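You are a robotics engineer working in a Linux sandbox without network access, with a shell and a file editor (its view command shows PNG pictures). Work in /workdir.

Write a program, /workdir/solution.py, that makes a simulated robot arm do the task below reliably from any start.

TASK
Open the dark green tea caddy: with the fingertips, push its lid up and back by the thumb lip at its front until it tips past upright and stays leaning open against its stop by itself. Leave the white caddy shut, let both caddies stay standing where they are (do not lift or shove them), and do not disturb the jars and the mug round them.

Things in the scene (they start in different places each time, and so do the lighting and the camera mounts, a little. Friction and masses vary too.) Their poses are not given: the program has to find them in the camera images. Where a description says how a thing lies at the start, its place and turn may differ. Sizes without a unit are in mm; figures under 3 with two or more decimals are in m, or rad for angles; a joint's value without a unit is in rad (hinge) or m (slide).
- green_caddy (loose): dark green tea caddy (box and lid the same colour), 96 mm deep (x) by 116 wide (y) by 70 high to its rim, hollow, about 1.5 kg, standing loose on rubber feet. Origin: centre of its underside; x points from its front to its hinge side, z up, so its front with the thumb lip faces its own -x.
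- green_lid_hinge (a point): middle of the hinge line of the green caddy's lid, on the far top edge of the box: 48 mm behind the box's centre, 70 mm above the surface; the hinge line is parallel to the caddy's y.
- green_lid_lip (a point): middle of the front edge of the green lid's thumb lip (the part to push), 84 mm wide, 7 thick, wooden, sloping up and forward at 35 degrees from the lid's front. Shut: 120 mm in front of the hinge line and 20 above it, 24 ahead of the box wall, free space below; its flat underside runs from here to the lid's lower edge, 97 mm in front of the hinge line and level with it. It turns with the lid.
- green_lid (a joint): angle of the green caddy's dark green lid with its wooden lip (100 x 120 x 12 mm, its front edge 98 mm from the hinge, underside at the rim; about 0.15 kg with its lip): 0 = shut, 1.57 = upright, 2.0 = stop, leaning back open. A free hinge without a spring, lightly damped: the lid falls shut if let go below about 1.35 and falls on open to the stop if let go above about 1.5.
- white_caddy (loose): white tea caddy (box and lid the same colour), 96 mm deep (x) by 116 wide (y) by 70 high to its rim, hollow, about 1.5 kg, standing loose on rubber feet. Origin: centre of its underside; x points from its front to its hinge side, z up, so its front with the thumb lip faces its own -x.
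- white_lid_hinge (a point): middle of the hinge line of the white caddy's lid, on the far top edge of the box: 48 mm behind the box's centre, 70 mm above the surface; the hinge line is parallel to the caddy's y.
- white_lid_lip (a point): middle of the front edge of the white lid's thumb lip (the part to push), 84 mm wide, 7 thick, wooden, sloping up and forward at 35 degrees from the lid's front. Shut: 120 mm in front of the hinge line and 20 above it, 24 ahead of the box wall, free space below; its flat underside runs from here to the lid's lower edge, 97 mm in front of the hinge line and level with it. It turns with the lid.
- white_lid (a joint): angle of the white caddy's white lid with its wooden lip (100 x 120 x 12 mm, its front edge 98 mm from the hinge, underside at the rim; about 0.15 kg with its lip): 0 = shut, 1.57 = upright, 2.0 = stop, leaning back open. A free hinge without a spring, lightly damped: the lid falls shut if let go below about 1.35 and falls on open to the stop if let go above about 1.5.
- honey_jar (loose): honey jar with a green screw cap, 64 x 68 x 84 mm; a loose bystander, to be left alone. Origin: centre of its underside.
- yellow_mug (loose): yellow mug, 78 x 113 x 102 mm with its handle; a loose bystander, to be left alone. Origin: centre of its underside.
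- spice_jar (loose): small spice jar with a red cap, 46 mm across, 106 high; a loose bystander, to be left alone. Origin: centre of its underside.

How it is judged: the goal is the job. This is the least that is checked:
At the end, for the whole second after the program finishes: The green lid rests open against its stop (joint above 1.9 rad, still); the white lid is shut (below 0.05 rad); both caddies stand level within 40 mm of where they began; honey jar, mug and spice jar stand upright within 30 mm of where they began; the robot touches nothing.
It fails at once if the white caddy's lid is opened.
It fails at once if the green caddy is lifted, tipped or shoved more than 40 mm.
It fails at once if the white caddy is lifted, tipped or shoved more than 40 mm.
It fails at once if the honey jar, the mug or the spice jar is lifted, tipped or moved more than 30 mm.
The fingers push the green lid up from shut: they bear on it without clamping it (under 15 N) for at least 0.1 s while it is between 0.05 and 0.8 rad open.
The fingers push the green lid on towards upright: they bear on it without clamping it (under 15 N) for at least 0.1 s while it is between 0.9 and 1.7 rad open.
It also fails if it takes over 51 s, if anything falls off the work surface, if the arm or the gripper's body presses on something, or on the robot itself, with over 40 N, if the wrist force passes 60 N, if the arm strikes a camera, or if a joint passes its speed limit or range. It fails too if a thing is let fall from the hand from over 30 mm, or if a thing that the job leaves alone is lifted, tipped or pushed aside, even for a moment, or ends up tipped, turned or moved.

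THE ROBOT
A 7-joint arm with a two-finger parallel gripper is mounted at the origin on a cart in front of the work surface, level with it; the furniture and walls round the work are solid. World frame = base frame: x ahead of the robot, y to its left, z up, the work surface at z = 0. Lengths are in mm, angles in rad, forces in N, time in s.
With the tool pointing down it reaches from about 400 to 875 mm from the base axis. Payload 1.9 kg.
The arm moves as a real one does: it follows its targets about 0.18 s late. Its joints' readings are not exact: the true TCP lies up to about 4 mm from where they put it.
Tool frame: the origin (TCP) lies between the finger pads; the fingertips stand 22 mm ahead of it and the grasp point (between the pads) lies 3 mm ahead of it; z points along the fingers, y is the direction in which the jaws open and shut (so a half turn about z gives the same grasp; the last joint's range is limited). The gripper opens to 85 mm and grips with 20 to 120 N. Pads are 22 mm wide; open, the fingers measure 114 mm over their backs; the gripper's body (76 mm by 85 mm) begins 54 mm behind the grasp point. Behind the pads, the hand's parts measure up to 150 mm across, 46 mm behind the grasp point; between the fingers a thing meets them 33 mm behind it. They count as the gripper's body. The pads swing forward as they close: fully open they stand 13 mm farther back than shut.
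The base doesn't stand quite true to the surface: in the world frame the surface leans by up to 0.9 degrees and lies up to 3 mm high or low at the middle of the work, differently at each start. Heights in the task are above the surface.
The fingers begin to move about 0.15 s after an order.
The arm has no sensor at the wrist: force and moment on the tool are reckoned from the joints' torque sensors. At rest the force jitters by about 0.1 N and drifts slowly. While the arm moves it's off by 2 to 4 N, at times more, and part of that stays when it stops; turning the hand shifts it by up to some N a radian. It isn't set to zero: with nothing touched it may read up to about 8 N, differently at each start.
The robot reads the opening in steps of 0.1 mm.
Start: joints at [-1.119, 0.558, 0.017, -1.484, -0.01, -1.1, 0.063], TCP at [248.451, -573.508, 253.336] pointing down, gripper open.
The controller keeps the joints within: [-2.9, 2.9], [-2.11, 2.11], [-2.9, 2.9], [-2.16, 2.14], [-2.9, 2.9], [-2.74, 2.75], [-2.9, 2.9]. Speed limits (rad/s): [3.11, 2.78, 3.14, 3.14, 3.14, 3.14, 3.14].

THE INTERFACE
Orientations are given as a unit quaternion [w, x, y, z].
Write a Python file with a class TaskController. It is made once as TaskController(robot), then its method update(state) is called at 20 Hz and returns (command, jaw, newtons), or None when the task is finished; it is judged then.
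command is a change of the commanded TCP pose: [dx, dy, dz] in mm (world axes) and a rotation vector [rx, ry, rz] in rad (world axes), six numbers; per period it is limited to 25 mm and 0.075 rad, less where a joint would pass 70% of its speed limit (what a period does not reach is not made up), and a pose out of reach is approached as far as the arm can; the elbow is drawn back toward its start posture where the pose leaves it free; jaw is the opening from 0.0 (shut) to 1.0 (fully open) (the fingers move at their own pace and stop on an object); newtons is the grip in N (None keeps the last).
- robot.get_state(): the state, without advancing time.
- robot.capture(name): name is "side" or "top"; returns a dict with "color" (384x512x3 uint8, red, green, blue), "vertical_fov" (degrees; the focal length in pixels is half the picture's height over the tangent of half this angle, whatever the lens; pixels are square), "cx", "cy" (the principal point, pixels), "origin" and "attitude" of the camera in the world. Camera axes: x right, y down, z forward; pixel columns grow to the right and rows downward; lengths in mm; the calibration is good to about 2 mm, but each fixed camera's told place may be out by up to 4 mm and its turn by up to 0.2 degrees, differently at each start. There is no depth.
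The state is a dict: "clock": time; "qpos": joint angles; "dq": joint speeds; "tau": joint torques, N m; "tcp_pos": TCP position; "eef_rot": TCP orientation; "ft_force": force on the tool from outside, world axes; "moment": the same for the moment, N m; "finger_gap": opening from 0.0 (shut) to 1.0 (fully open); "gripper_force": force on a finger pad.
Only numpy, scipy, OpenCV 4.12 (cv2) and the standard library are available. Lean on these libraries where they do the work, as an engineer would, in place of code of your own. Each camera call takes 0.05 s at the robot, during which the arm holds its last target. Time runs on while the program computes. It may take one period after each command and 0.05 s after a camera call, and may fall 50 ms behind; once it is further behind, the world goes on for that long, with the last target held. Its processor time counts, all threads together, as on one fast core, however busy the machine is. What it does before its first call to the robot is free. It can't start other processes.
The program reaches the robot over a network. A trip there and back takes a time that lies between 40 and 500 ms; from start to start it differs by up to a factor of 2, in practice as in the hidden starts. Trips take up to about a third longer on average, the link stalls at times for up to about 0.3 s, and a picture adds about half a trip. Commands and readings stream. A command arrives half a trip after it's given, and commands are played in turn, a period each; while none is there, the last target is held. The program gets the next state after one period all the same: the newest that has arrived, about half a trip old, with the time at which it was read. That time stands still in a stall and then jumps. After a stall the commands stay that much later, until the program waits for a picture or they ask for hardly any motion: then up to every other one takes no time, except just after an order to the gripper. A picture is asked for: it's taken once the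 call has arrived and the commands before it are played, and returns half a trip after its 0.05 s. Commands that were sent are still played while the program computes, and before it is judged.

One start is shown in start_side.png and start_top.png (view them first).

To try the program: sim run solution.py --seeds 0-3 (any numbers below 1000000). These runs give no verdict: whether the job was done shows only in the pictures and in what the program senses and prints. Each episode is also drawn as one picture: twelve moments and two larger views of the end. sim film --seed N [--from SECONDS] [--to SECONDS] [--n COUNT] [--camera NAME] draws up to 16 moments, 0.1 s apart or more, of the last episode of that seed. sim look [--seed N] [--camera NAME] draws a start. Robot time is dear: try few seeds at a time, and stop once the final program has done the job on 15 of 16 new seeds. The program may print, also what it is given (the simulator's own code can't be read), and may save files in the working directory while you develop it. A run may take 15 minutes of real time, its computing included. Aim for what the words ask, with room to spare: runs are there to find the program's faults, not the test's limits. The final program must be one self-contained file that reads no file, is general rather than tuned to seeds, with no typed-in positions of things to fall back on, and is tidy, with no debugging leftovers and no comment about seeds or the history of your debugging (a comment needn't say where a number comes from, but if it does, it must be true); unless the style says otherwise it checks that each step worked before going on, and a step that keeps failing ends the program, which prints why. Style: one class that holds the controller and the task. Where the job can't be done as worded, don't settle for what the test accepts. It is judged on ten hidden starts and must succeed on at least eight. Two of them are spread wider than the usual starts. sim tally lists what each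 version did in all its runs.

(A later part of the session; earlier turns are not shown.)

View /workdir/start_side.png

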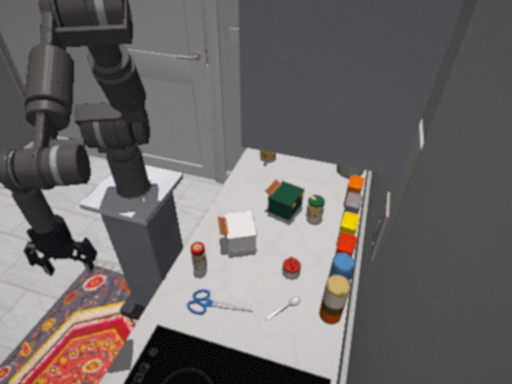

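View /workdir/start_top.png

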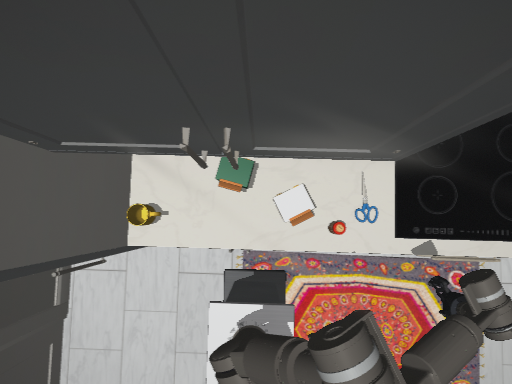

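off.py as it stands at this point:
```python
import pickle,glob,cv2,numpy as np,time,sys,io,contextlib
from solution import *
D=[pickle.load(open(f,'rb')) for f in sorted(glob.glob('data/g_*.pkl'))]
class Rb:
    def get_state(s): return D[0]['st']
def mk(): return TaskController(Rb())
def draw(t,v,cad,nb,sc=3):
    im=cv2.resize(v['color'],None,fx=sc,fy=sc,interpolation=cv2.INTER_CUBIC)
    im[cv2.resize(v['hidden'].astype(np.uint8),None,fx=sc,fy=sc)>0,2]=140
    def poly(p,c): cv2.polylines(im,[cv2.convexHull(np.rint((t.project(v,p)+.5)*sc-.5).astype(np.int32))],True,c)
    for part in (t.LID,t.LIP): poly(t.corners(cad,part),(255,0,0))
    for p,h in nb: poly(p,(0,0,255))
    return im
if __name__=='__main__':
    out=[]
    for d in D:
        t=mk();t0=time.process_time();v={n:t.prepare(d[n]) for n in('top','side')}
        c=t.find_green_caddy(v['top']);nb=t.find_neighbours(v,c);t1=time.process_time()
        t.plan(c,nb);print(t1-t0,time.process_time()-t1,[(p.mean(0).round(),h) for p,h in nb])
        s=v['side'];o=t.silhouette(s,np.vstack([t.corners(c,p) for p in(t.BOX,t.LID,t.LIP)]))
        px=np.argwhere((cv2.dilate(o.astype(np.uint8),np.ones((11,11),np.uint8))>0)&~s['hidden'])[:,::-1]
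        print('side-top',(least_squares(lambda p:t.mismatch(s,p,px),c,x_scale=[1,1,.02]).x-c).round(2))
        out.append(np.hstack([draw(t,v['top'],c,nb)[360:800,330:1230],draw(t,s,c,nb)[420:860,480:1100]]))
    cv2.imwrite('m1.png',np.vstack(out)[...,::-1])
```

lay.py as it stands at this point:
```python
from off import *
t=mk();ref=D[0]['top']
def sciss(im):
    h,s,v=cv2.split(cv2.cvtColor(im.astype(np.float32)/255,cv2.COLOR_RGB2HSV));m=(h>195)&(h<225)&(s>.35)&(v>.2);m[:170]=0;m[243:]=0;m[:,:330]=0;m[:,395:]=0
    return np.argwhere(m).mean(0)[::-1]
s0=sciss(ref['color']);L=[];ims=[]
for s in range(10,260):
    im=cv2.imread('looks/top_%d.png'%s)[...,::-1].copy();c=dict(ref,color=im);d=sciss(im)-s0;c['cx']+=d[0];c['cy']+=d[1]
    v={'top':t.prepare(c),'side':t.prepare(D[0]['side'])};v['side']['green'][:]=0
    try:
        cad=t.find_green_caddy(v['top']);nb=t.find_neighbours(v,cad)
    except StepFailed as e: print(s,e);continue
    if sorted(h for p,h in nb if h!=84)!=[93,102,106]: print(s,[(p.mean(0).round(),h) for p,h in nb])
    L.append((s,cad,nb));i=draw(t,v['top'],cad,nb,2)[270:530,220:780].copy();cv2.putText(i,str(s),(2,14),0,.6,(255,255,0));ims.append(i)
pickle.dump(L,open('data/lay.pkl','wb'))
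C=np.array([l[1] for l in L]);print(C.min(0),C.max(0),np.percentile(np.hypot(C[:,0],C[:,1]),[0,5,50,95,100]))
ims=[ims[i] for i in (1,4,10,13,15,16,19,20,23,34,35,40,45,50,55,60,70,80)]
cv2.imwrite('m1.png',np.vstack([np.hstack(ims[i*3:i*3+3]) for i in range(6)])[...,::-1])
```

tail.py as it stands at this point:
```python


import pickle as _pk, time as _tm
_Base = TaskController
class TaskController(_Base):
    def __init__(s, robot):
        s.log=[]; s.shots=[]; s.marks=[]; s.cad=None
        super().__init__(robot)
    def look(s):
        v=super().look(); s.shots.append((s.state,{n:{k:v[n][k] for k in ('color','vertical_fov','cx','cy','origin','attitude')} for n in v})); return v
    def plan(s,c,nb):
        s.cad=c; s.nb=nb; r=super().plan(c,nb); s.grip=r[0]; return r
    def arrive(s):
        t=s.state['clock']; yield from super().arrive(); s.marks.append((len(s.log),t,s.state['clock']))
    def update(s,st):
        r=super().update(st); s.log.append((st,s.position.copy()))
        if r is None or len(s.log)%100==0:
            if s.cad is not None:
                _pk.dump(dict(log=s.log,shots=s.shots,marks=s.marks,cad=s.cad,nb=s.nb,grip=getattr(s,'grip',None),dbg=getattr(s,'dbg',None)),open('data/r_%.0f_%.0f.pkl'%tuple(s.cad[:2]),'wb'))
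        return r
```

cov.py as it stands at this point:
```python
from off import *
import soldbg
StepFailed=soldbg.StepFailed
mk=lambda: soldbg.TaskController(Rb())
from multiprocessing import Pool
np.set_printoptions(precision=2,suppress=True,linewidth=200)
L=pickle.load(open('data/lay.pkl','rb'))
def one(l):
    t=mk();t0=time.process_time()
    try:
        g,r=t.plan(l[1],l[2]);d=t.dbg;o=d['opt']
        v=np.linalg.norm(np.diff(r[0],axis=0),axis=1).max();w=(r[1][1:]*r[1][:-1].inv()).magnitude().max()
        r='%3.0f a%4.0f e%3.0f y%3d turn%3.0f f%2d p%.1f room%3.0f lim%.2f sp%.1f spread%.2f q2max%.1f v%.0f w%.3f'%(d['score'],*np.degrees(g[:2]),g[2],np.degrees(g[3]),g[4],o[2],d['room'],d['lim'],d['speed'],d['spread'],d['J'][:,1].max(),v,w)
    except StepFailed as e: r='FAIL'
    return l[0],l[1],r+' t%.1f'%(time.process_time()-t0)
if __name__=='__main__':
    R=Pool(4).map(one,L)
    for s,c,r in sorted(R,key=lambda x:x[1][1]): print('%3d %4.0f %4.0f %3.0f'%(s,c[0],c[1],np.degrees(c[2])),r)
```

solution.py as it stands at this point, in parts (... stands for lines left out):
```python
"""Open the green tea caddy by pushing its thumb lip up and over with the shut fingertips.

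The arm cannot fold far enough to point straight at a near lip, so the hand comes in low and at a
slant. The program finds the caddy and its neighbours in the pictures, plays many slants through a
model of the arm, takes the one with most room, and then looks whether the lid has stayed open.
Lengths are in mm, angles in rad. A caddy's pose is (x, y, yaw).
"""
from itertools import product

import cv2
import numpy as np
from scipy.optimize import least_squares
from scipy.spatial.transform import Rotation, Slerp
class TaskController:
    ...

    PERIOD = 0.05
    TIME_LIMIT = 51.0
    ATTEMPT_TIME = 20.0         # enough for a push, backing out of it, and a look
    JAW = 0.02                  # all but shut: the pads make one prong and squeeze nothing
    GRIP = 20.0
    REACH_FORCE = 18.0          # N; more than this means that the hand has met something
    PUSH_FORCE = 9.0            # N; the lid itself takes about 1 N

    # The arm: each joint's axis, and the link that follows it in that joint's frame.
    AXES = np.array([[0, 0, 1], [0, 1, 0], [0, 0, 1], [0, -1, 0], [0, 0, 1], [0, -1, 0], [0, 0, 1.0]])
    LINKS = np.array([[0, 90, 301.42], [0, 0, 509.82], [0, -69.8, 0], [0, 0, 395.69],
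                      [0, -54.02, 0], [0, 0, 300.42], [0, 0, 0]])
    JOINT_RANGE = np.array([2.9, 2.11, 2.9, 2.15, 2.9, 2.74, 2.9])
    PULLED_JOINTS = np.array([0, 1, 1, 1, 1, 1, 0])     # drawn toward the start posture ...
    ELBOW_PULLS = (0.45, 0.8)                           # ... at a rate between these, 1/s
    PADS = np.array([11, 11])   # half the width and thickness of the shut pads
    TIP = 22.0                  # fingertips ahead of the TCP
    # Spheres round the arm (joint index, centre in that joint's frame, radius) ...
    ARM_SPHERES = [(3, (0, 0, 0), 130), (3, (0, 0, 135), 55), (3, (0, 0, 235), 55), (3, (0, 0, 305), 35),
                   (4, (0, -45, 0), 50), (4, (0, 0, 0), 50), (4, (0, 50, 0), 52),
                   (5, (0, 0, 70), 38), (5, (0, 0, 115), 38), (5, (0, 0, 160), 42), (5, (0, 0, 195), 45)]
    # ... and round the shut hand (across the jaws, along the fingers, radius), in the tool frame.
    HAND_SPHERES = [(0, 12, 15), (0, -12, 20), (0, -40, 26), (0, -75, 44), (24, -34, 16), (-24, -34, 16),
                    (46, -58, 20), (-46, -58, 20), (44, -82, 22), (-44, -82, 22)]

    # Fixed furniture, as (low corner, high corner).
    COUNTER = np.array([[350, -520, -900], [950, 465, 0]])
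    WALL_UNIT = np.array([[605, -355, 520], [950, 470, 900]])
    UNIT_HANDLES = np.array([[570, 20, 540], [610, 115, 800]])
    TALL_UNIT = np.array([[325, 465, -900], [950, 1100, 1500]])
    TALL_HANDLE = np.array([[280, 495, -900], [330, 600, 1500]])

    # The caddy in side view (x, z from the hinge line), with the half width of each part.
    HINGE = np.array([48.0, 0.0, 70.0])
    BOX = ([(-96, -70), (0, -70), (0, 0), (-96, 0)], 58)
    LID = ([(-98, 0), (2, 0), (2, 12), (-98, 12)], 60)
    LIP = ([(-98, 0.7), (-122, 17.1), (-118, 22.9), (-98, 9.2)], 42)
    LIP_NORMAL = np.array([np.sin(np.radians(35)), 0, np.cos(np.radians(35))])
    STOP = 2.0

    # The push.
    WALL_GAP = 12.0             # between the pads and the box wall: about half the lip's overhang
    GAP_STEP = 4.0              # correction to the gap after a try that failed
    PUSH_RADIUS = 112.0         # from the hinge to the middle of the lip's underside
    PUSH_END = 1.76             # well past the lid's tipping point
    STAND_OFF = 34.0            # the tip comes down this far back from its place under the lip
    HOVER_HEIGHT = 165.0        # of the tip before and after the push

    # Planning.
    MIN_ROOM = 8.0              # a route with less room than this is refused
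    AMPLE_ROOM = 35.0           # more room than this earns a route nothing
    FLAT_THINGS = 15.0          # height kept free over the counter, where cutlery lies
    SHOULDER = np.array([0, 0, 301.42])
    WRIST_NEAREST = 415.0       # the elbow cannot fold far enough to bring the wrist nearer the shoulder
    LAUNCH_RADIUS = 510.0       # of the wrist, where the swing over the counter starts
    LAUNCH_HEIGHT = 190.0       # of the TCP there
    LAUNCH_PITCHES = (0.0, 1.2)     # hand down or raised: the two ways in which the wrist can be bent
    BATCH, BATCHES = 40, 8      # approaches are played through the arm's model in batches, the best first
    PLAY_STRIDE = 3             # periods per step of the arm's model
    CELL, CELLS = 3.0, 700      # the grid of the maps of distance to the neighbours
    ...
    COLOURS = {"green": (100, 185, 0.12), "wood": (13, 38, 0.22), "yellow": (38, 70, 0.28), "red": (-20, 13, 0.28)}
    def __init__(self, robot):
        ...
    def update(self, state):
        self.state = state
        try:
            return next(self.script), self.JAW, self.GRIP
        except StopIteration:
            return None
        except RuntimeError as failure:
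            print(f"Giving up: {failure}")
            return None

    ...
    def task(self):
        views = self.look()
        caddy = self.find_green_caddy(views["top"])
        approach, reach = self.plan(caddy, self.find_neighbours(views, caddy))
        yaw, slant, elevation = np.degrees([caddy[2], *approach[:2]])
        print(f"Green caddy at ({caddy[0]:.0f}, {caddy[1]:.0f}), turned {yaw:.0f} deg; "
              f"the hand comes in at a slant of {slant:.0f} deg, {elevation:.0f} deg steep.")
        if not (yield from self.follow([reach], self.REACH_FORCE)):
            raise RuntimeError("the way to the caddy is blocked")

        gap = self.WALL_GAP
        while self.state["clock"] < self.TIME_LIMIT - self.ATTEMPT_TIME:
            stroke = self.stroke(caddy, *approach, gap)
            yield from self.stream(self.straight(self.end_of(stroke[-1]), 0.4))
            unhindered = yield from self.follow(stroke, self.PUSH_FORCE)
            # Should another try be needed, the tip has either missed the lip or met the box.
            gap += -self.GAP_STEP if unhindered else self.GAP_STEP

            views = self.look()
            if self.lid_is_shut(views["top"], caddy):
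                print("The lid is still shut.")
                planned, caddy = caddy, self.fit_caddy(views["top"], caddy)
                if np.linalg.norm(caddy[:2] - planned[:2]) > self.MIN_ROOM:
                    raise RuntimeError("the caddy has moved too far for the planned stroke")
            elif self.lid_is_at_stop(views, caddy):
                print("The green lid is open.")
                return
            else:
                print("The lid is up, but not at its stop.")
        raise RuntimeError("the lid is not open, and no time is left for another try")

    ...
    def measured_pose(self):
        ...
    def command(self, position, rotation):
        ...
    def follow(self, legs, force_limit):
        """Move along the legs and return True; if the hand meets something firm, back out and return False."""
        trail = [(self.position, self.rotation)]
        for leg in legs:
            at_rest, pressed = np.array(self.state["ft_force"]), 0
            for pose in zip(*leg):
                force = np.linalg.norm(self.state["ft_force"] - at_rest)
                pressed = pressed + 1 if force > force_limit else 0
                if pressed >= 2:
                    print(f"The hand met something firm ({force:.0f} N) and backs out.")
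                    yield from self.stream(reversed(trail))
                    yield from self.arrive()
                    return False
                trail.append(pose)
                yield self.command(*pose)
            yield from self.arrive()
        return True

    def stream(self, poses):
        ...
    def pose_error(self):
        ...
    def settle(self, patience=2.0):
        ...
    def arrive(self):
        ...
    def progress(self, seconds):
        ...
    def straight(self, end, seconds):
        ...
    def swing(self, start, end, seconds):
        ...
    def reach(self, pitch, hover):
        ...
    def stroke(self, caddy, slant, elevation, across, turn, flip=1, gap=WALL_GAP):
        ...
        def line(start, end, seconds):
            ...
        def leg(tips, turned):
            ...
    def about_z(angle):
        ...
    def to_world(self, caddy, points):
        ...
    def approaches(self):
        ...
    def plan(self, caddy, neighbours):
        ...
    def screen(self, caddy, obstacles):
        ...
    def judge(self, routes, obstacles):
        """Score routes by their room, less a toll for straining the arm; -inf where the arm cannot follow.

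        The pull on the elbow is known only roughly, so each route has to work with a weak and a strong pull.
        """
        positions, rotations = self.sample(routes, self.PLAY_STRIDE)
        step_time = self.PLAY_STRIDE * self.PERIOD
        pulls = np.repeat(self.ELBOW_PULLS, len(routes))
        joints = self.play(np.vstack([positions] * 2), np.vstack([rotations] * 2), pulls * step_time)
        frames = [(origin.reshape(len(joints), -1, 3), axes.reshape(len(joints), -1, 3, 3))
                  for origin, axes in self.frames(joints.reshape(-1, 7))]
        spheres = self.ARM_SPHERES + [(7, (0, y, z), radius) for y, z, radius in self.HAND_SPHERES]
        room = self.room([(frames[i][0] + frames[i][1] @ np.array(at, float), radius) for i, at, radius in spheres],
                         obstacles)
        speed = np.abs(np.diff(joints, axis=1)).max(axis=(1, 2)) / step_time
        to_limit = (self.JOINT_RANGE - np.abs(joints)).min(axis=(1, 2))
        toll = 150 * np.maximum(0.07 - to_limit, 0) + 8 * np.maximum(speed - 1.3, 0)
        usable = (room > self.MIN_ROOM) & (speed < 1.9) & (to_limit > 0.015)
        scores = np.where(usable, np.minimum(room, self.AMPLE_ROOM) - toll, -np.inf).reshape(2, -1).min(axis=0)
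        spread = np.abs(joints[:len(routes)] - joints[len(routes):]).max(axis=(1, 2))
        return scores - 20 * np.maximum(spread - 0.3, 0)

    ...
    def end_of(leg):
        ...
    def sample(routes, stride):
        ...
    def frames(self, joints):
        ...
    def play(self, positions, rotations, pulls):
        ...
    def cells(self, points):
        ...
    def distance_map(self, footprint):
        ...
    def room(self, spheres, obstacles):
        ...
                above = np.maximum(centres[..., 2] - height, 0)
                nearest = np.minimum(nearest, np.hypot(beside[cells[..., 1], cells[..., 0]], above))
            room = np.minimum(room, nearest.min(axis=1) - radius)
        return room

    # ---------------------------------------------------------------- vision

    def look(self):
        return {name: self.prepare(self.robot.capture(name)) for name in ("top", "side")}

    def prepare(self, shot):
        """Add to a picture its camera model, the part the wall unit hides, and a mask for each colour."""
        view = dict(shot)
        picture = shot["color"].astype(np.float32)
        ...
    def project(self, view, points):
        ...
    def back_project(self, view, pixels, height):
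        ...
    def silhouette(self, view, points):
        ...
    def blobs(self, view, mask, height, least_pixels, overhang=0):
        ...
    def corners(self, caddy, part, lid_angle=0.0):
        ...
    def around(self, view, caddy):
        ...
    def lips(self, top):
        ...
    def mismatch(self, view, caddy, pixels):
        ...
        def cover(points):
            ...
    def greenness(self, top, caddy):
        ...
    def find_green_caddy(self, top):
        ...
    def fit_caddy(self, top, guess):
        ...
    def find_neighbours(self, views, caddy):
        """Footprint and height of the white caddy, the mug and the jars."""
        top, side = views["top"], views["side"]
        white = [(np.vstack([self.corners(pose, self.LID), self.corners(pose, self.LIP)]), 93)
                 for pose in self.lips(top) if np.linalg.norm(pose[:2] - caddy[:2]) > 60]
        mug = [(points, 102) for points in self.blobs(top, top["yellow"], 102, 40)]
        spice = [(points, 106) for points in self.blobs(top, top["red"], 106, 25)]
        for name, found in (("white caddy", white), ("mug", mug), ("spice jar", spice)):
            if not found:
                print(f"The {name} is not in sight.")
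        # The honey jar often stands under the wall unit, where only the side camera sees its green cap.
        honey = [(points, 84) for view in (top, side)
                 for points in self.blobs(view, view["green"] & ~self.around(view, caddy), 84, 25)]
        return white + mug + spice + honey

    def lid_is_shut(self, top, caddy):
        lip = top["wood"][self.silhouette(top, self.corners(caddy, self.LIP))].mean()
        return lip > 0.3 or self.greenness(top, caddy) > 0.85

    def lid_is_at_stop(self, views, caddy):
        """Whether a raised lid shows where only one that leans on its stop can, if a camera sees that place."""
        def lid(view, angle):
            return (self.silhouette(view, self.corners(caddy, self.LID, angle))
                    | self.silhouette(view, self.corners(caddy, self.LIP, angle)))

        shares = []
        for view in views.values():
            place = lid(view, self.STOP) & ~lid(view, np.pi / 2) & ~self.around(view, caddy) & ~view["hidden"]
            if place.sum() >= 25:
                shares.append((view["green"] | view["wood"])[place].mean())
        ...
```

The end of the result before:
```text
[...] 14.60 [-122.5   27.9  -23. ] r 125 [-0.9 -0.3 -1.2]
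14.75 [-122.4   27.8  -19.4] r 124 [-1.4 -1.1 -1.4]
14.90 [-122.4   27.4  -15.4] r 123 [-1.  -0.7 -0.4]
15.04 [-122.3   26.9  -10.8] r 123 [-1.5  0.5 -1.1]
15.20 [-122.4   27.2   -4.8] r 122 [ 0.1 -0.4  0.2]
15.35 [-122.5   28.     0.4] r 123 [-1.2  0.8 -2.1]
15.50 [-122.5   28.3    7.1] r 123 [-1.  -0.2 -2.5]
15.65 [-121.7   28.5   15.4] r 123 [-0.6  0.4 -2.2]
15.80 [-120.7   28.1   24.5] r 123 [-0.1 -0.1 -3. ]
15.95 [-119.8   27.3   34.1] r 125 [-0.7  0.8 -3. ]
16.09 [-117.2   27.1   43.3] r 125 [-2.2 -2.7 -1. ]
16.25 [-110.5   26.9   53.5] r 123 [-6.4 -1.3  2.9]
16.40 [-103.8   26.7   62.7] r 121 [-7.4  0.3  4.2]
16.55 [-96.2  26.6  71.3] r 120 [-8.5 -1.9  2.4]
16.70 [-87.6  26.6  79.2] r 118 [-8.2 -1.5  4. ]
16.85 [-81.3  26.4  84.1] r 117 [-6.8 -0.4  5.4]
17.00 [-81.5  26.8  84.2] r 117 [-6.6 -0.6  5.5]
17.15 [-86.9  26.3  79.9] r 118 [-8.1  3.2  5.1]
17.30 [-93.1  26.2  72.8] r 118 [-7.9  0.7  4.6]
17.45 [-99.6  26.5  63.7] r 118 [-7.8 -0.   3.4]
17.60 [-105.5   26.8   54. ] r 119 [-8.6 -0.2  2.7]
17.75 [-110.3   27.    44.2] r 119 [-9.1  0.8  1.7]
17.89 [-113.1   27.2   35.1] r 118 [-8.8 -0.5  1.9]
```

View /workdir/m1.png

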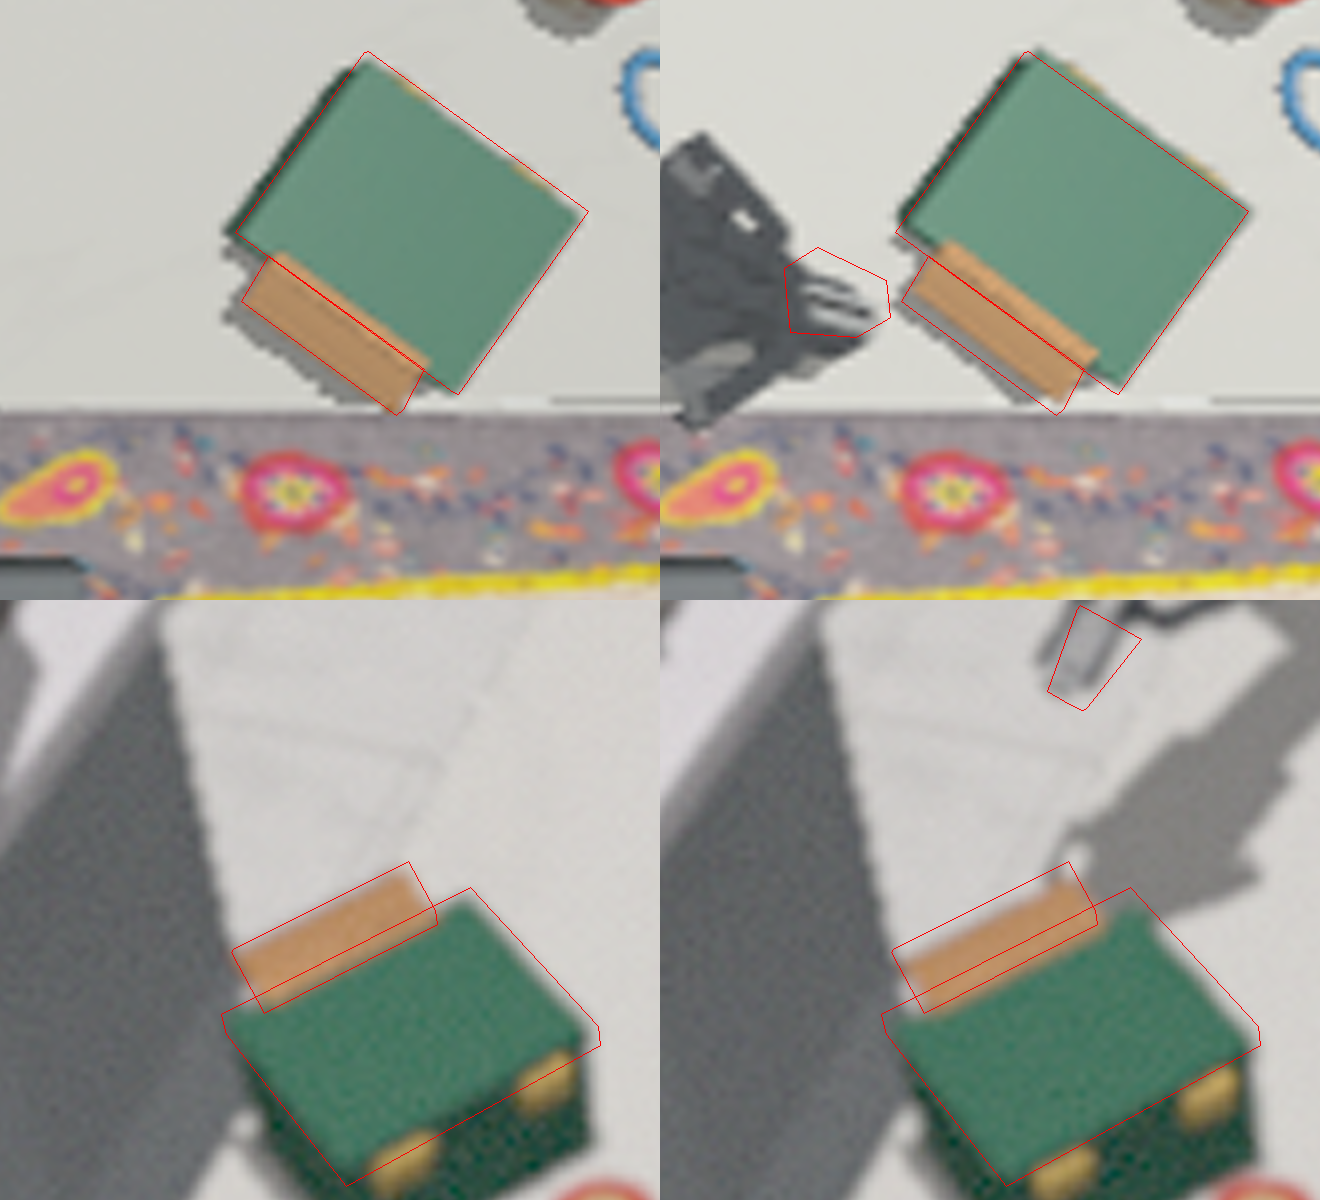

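```bash
cd /workdir; cat > hand.py <<'E'
from off import *
import os
np.set_printoptions(precision=1,suppress=True,linewidth=200)
t=mk();S=[]
for f in sorted(glob.glob('data/r_*.pkl'),key=os.path.getmtime):
    d=pickle.load(open(f,'rb'));st,sh=d['shots'][-1];S.append((st,t.prepare(sh['top'])))
def parts(p):
    # sections: (behind tip, half width, half spread)
    P=[[(0,11,p[0]),(p[1],11,p[2])],[(p[1],p[3],p[2]),(p[4],p[3],p[5]),(p[6],p[3],p[7]),(p[8],p[3],p[9])],[(p[10],19.5,8),(100,19.5,16)]]
    out=[np.array([(a*w,b*h,22-s) for s,w,h in part for a in(-1,1) for b in(-1,1)]) for part in P]
    a=np.linspace(0,2*np.pi,12,endpoint=False)
    out.append(np.array([(p[12]*np.cos(x),p[12]*np.sin(x),22-s) for x in a for s in(p[11],170)]))
    return out
def fit(st,v,p,draw=False):
    Z=4;H=30;M=6;R_=Rotation.from_quat(st['eef_rot'],scalar_first=True)
    c=np.rint(t.project(v,(st['tcp_pos']+R_.apply([0,0,-25]))[None])[0]).astype(int)
    mask=np.zeros((2*H*Z,)*2,np.uint8)
    for P in parts(p):
        U=(t.project(v,R_.apply(P)+st['tcp_pos'])-c+H+.5)*Z-.5;cv2.fillConvexPoly(mask,cv2.convexHull(np.rint(U).astype(np.int32)),1)
    m=mask.astype(np.float32);k=cv2.GaussianBlur(m,(0,0),1.5*Z,borderType=cv2.BORDER_REPLICATE)-m
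    im=v['color'][c[1]-H-M:c[1]+H+M,c[0]-H-M:c[0]+H+M].max(2).astype(np.float32);im=cv2.resize(np.log(im+10),None,fx=Z,fy=Z)
    r=cv2.matchTemplate(im,k,cv2.TM_CCORR)/np.maximum(k,0).sum();_,mx,_,loc=cv2.minMaxLoc(r);sh=np.array(loc)/Z-M
    if draw:
        o=cv2.cvtColor(cv2.normalize(im,None,0,255,cv2.NORM_MINMAX).astype(np.uint8),cv2.COLOR_GRAY2BGR);cs,_=cv2.findContours(mask,cv2.RETR_EXTERNAL,cv2.CHAIN_APPROX_NONE);cv2.drawContours(o,cs,-1,(0,0,255),1,offset=loc)
        return mx,sh,cv2.resize(o,None,fx=1.5,fy=1.5)
    return mx,sh
p=np.array([11,38,14.5,13.5,51,33,88,63,115,50,38,73,38.])
sc=lambda p:np.mean([fit(*s,p)[0] for s in S])
print(sc(p),[fit(*s,p)[1]*3.3 for s in S]);b=sc(p)
for it in range(7):
    for i in range(len(p)):
        for d in(-3,3,-1,1):
            q=p.copy();q[i]+=d;x=sc(q)
            if x>b+2e-4:p,b=q,x
print(b,p);O=[fit(*s,p,True) for s in S]
for o in O:print(round(o[0],2),o[1]*3.3)
I=[o[2] for o in O];I+=[I[0]*0]*(-len(I)%4);cv2.imwrite('m1.png',np.vstack([np.hstack(I[i:i+4]) for i in range(0,len(I),4)]))
E
python hand.py
```

View /workdir/m1.png

```text
0.45887253230268304 [array([ 2.5, -1.6]), array([-4.9,  4.1]), array([2.5, 0.8]), array([ 1.6, -1.6]), array([4.1, 2.5]), array([2.5, 2.5]), array([-9.1,  0.8]), array([2.5, 0.8]), array([-1.6,  6.6]), array([1.6, 0.8]), array([-4.9,  8.2])]
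0.6111409013921564 [  9.   41.   14.5  11.5  44.   31.   85.   62.  105.   36.   44.   68.   37. ]
0.54 [0.8 0. ]
0.54 [-3.3  4.1]
0.48 [4.9 2.5]
0.69 [0. 0.]
0.61 [5.8 2.5]
0.64 [1.6 2.5]
0.52 [-8.2  2.5]
0.79 [4.9 0.8]
0.66 [0.  6.6]
0.65 [4.1 1.6]
0.63 [-6.6  7.4]
```

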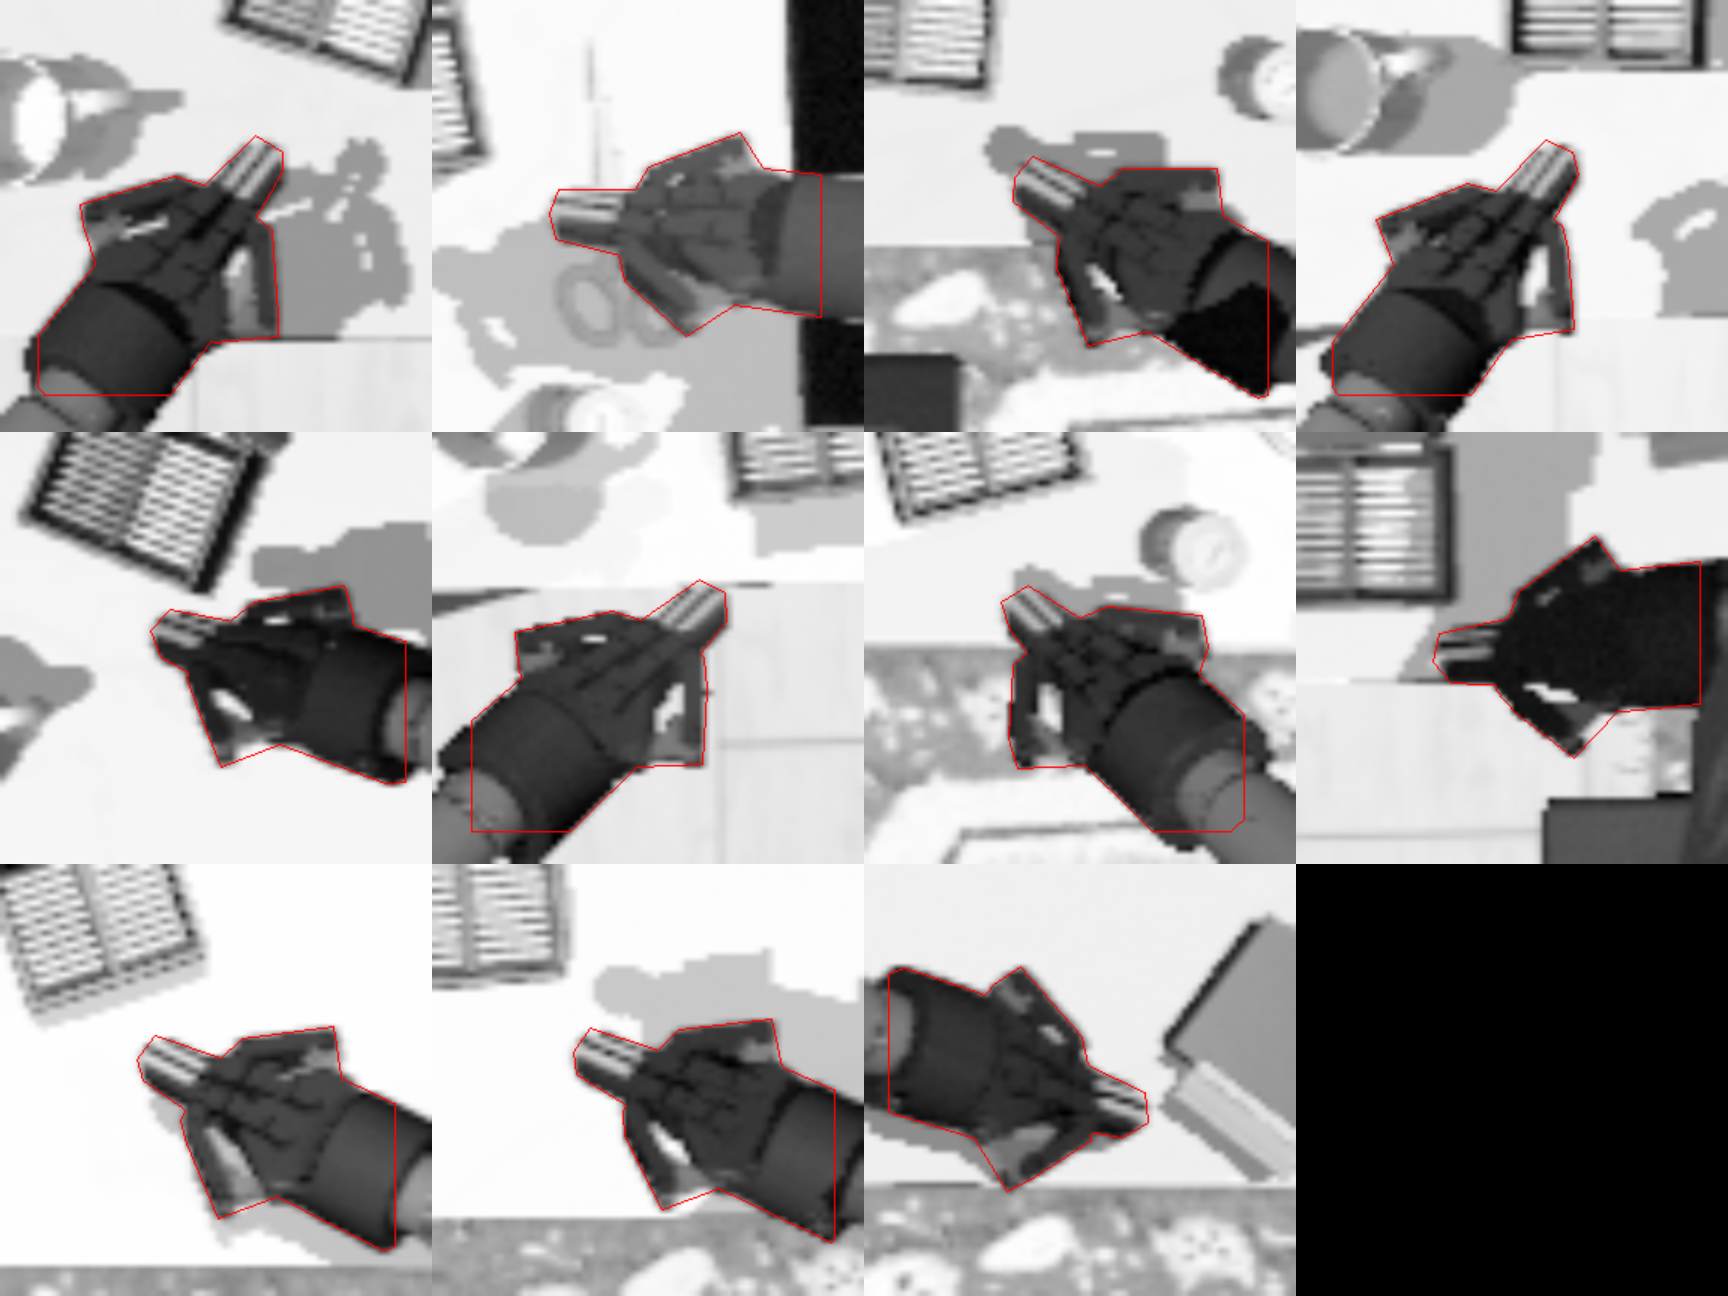

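```bash
cd /workdir; cp solution.py v8.py; python - <<'E'
s=open('solution.py').read()
def rep(a,b):
    global s
    assert a in s,a
    s=s.replace(a,b)
def between(a,b,new):
    global s
    i=s.index(a);j=s.index(b,i) if b else len(s);s=s[:i]+new+s[j:]
rep('''model of the arm, takes the one with most room, and then looks whether the lid has stayed open.
''','''model of the arm and takes the one with most room. Hovering by the lip, it finds its own hand in the
top picture to cancel the calibration errors; then it pushes, and looks whether the lid has stayed open.
''')
between('        if not (yield from self.follow([reach]','            views = self.look()\n            if self.lid','''        if (yield from self.follow([reach], self.REACH_FORCE)) is not None:
            raise RuntimeError("the way to the caddy is blocked")

        views, gap = self.look(["top"]), self.WALL_GAP
        while self.state["clock"] < self.TIME_LIMIT - self.ATTEMPT_TIME:
            stroke = self.stroke(caddy - [*self.hand_offset(views["top"]), 0], *approach, gap)
            yield from self.stream(self.straight(self.end_of(stroke[-1]), 0.6))
            blocked_at = yield from self.follow(stroke, self.PUSH_FORCE)
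            # Should another try be needed, the tip has either met the box or missed the lip.
            met_box = blocked_at is not None and blocked_at[2] < self.CADDY_HEIGHT
            gap += self.GAP_STEP if met_box else -self.GAP_STEP

''')
rep('''"""Move along the legs and return True; if the hand meets something firm, back out and return False."""''','''"""Move along the legs; if the hand meets something firm, back out and return where the TCP was."""''')
rep('''and backs out.")
''','''and backs out.")
                    blocked_at = self.measured_pose()[0]
''')
rep('''                    return False
                trail''','''                    return blocked_at
                trail''')
rep('''        return True

    def stream''','''        return None

    def stream''')
rep('''    def look(self):
        return {name: self.prepare(self.robot.capture(name)) for name in ("top", "side")}''','''    def look(self, cameras=("top", "side")):
        return {name: self.prepare(self.robot.capture(name)) for name in cameras}''')
rep('self.LIP)]), 93)','self.LIP)]), self.CADDY_HEIGHT)')
rep('    STOP = 2.0\n','    CADDY_HEIGHT = 93.0         # shut, to the top of the lip\n    STOP = 2.0\n')
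rep('(-118, 22.9), (-98, 9.2)]','(-118, 22.9), (-94, 12)]')
rep('np.array([11, 11])   #','np.array([11, 9])    #');rep('WALL_GAP = 12.0 ','WALL_GAP = 11.5 ');rep('GAP_STEP = 4.0','GAP_STEP = 5.0');rep('PUSH_FORCE = 9.0','PUSH_FORCE = 8.0')
rep('0.07 - to_limit','0.08 - to_limit');rep('to_limit > 0.015','to_limit > 0.02')
rep('''
    # Fixed furniture''','''    # The shut hand's outline: pads, outer and inner links as sections (behind the tip, half width, half spread) ...
    HAND_SECTIONS = [[(0, 11, 9), (41, 11, 14.5)],
                     [(41, 11.5, 14.5), (45, 11.5, 31), (86, 11.5, 62), (106, 11.5, 36)],
                     [(44, 19.5, 8), (100, 19.5, 16)]]
    HAND_BODY = (71, 170, 37)   # ... and its round body (from and to behind the tip, radius)

    # Fixed furniture''')
rep('''    def lid_is_shut(''','''    def hand_offset(self, top):
        """How far (x, y) from its reported place the top camera shows the hand: the sum of the calibration errors."""
        position, rotation = self.measured_pose()
        parts = [[(i * width, j * spread, behind) for behind, width, spread in sections for i in (-1, 1) for j in (-1, 1)]
                 for sections in self.HAND_SECTIONS]
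        *ends, radius = self.HAND_BODY
        parts.append([(radius * np.cos(a), radius * np.sin(a), end) for a in np.arange(12) * np.pi / 6 for end in ends])

        zoom, half, search = 4, 30, 6           # the last two in pixels
        tcp = self.project(top, position[None])
        centre = np.rint(self.project(top, position[None] - rotation.apply([0, 0, 25]))[0])
        outline = np.zeros((2 * half * zoom,) * 2, np.float32)
        for part in parts:
            points = position + rotation.apply(np.array(part) * [1, 1, -1] + [0, 0, self.TIP])
            pixels = (self.project(top, points) - centre + half + 0.5) * zoom - 0.5
            cv2.fillConvexPoly(outline, cv2.convexHull(np.rint(pixels).astype(np.int32)), 1)

        # Slide the outline to where the picture is darkest just inside it and lightest just outside.
        edge = cv2.GaussianBlur(outline, (0, 0), 1.5 * zoom, borderType=cv2.BORDER_REPLICATE) - outline
        patch = cv2.getRectSubPix(top["color"].max(axis=2), (2 * (half + search),) * 2, tuple(centre - 0.5))
        brightness = cv2.resize(np.log(patch.astype(np.float32) + 10), None, fx=zoom, fy=zoom)
        _, contrast, _, corner = cv2.minMaxLoc(cv2.matchTemplate(brightness, edge / edge.clip(0).sum(), cv2.TM_CCORR))
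        shift = np.array(corner) / zoom - search
        if contrast < 0.2 or np.abs(shift).max() >= search:
            print("The hand is not clear in the top picture; relying on the calibration.")
            return np.zeros(2)
        offset = (self.back_project(top, tcp + shift, position[2])[0] - position)[:2]
        print(f"The hand shows ({offset[0]:.1f}, {offset[1]:.1f}) mm from its reported place.")
        return offset

    def lid_is_shut(''')
rep('''        parts = [[(i * width, j * spread, behind) for behind, width, spread in sections for i in (-1, 1) for j in (-1, 1)]
                 for sections in self.HAND_SECTIONS]''','''        parts = [[(i * width, j * spread, behind) for behind, width, spread in sections
                  for i, j in product((-1, 1), repeat=2)] for sections in self.HAND_SECTIONS]''')
rep('''                shares.append((view["green"] | view["wood"])[place].mean())''','''                # The margin allows for the cameras' disagreement.
                near_lid = cv2.dilate((view["green"] | view["wood"]).astype(np.uint8), np.ones((7, 7), np.uint8))
                shares.append(near_lid[place].mean())''')
open('solution.py','w').write(s)
E
awk 'length>120' solution.py
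sed -i 's/def look(s):/def look(s,*a):/; s/super().look()/super().look(*a)/' tail.py
export OMP_NUM_THREADS=1 OPENBLAS_NUM_THREADS=1; python - <<'E'
from off import *
import os
for f in sorted(glob.glob('data/r_*.pkl'),key=os.path.getmtime):
    d=pickle.load(open(f,'rb'));t=mk();t.state,sh=d['shots'][-1];v={n:t.prepare(x) for n,x in sh.items()};t.hand_offset(v['top'])
    v0={n:t.prepare(x) for n,x in d['shots'][0][1].items()};c=t.find_green_caddy(v0['top'])
    Fo=np.array([s['ft_force'] for s,_ in d['log']]);m=[x[0] for x in d['marks']]
    print('   ',(c-d['cad']).round(1),'start',t.lid_is_shut(v0['top'],c),t.lid_is_at_stop(v0,c),'end',t.lid_is_shut(v['top'],c),t.lid_is_at_stop(v,c),[np.linalg.norm(Fo[a:b]-Fo[a],axis=1).max().round(1).item() for a,b in zip(m,m[1:])])
E
python lay.py; sed -i 's/^import soldbg//; s/^StepFailed=.*/StepFailed=RuntimeError/; s/^mk=lambda.*//' cov.py; python - <<'E'
from off import *
from multiprocessing import Pool
L=pickle.load(open('data/lay.pkl','rb'));bad=[]
def one(l):
    try: mk().plan(l[1],l[2])
    except RuntimeError: return l[0]
print(len(L),[x for x in Pool(4).map(one,L) if x])
E
cat solution.py tail.py > dev.py; sim run dev.py --seeds 1015;sim run dev.py --seeds 1013; python ana.py 2
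```

View /workdir/m1.png

```text
The hand shows (0.0, -1.6) mm from its reported place.
The wall unit hides the lid's stop from both cameras.
The wall unit hides the lid's stop from both cameras.
    [-1.6  0.6  0. ] start True True end False True [3.9, 4.3, 3.5]
The hand shows (-4.0, 4.2) mm from its reported place.
    [-2.3 -0.5 -0. ] start True False end False True [2.7, 4.8, 3.8]
The hand shows (-1.7, -4.1) mm from its reported place.
    [-1.5  0.2  0. ] start True False end False True [2.7, 4.2, 2.8]
The hand shows (0.8, -0.8) mm from its reported place.
    [-1.1 -0.1 -0. ] start True False end False True [3.7, 4.1, 3.1]
The hand shows (-2.4, -5.1) mm from its reported place.
The wall unit hides the lid's stop from both cameras.
The wall unit hides the lid's stop from both cameras.
    [-1.8  0.8  0. ] start True True end False True [4.0, 6.3, 4.2]
The hand shows (-2.4, -1.6) mm from its reported place.
    [-1.3 -0.1  0. ] start True False end False True [4.2, 4.2, 2.7]
The hand shows (-1.6, 9.0) mm from its reported place.
    [-1.3 -0.3  0. ] start True False end False True [2.7, 3.6, 3.7]
The hand shows (-0.9, -4.1) mm from its reported place.
    [-1.3  0.   0. ] start True False end False True [3.2, 5.1, 2.3]
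The hand shows (-6.7, -0.0) mm from its reported place.
    [-1.4 -0.6 -0. ] start True False end False True [3.3, 2.9, 3.9, 3.4, 4.8, 3.3]
The hand shows (-1.7, -3.3) mm from its reported place.
    [-1.5 -0.1  0. ] start True False end False True [11.4, 11.6, 3.0, 3.5, 3.1]
The hand shows (-7.3, 5.9) mm from its reported place.
    [-0.9  0.7 -0. ] start True False end True False [3.9, 25.7, 3.4, 3.4, 3.3]
[ 409.90084297 -304.55363694   -0.63355492] [6.63131165e+02 3.51576570e+02 6.56215173e-01] [478.36923473 495.75683481 561.80917528 659.22463062 683.56054102]
250 [131, 156]
seed 1015: ran (23.68 s, 1.13 s of it while the program computed)
  peaks (forces smoothed over 0.04 s; joint_speed as a share of its limit): {'wrist_N': 3.13, 'joint_speed': 0.2}
  printed:
    Green caddy at (432, -259), turned -37 deg; the hand comes in at a slant of 70 deg, 32 deg steep.
    The hand shows (-7.3, 5.9) mm from its reported place.
    The green lid is open.
seed 1015 drawn, picture: /workdir/pics/film_34_1015.png
1 run
seed 1013: ran (24.38 s, 1.15 s of it while the program computed)
  peaks (forces smoothed over 0.04 s; joint_speed as a share of its limit): {'wrist_N': 2.48, 'joint_speed': 0.29}
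  printed:
    Green caddy at (602, 197), turned 3 deg; the hand comes in at a slant of 40 deg, 38 deg steep.
    The hand shows (-3.3, -0.9) mm from its reported place.
    The green lid is open.
seed 1013 drawn, picture: /workdir/pics/film_35_1013.png
1 run
data/r_432_-259.pkl marks [(9.6, 0.2), (13.6, 0.2), (19.8, 0.2), (21.8, 0.3)]
  room 36 q4 -2.026 dF reach 4.0 stroke 6.1 off path 4.2 gap 0.019 1.1
data/r_602_197.pkl marks [(9.6, 0.75), (14.2, 0.2), (20.4, 0.2), (22.4, 0.3)]
  room 34 q4 -2.052 dF reach 7.2 stroke 3.6 off path 4.8 gap 0.019 0.9
```

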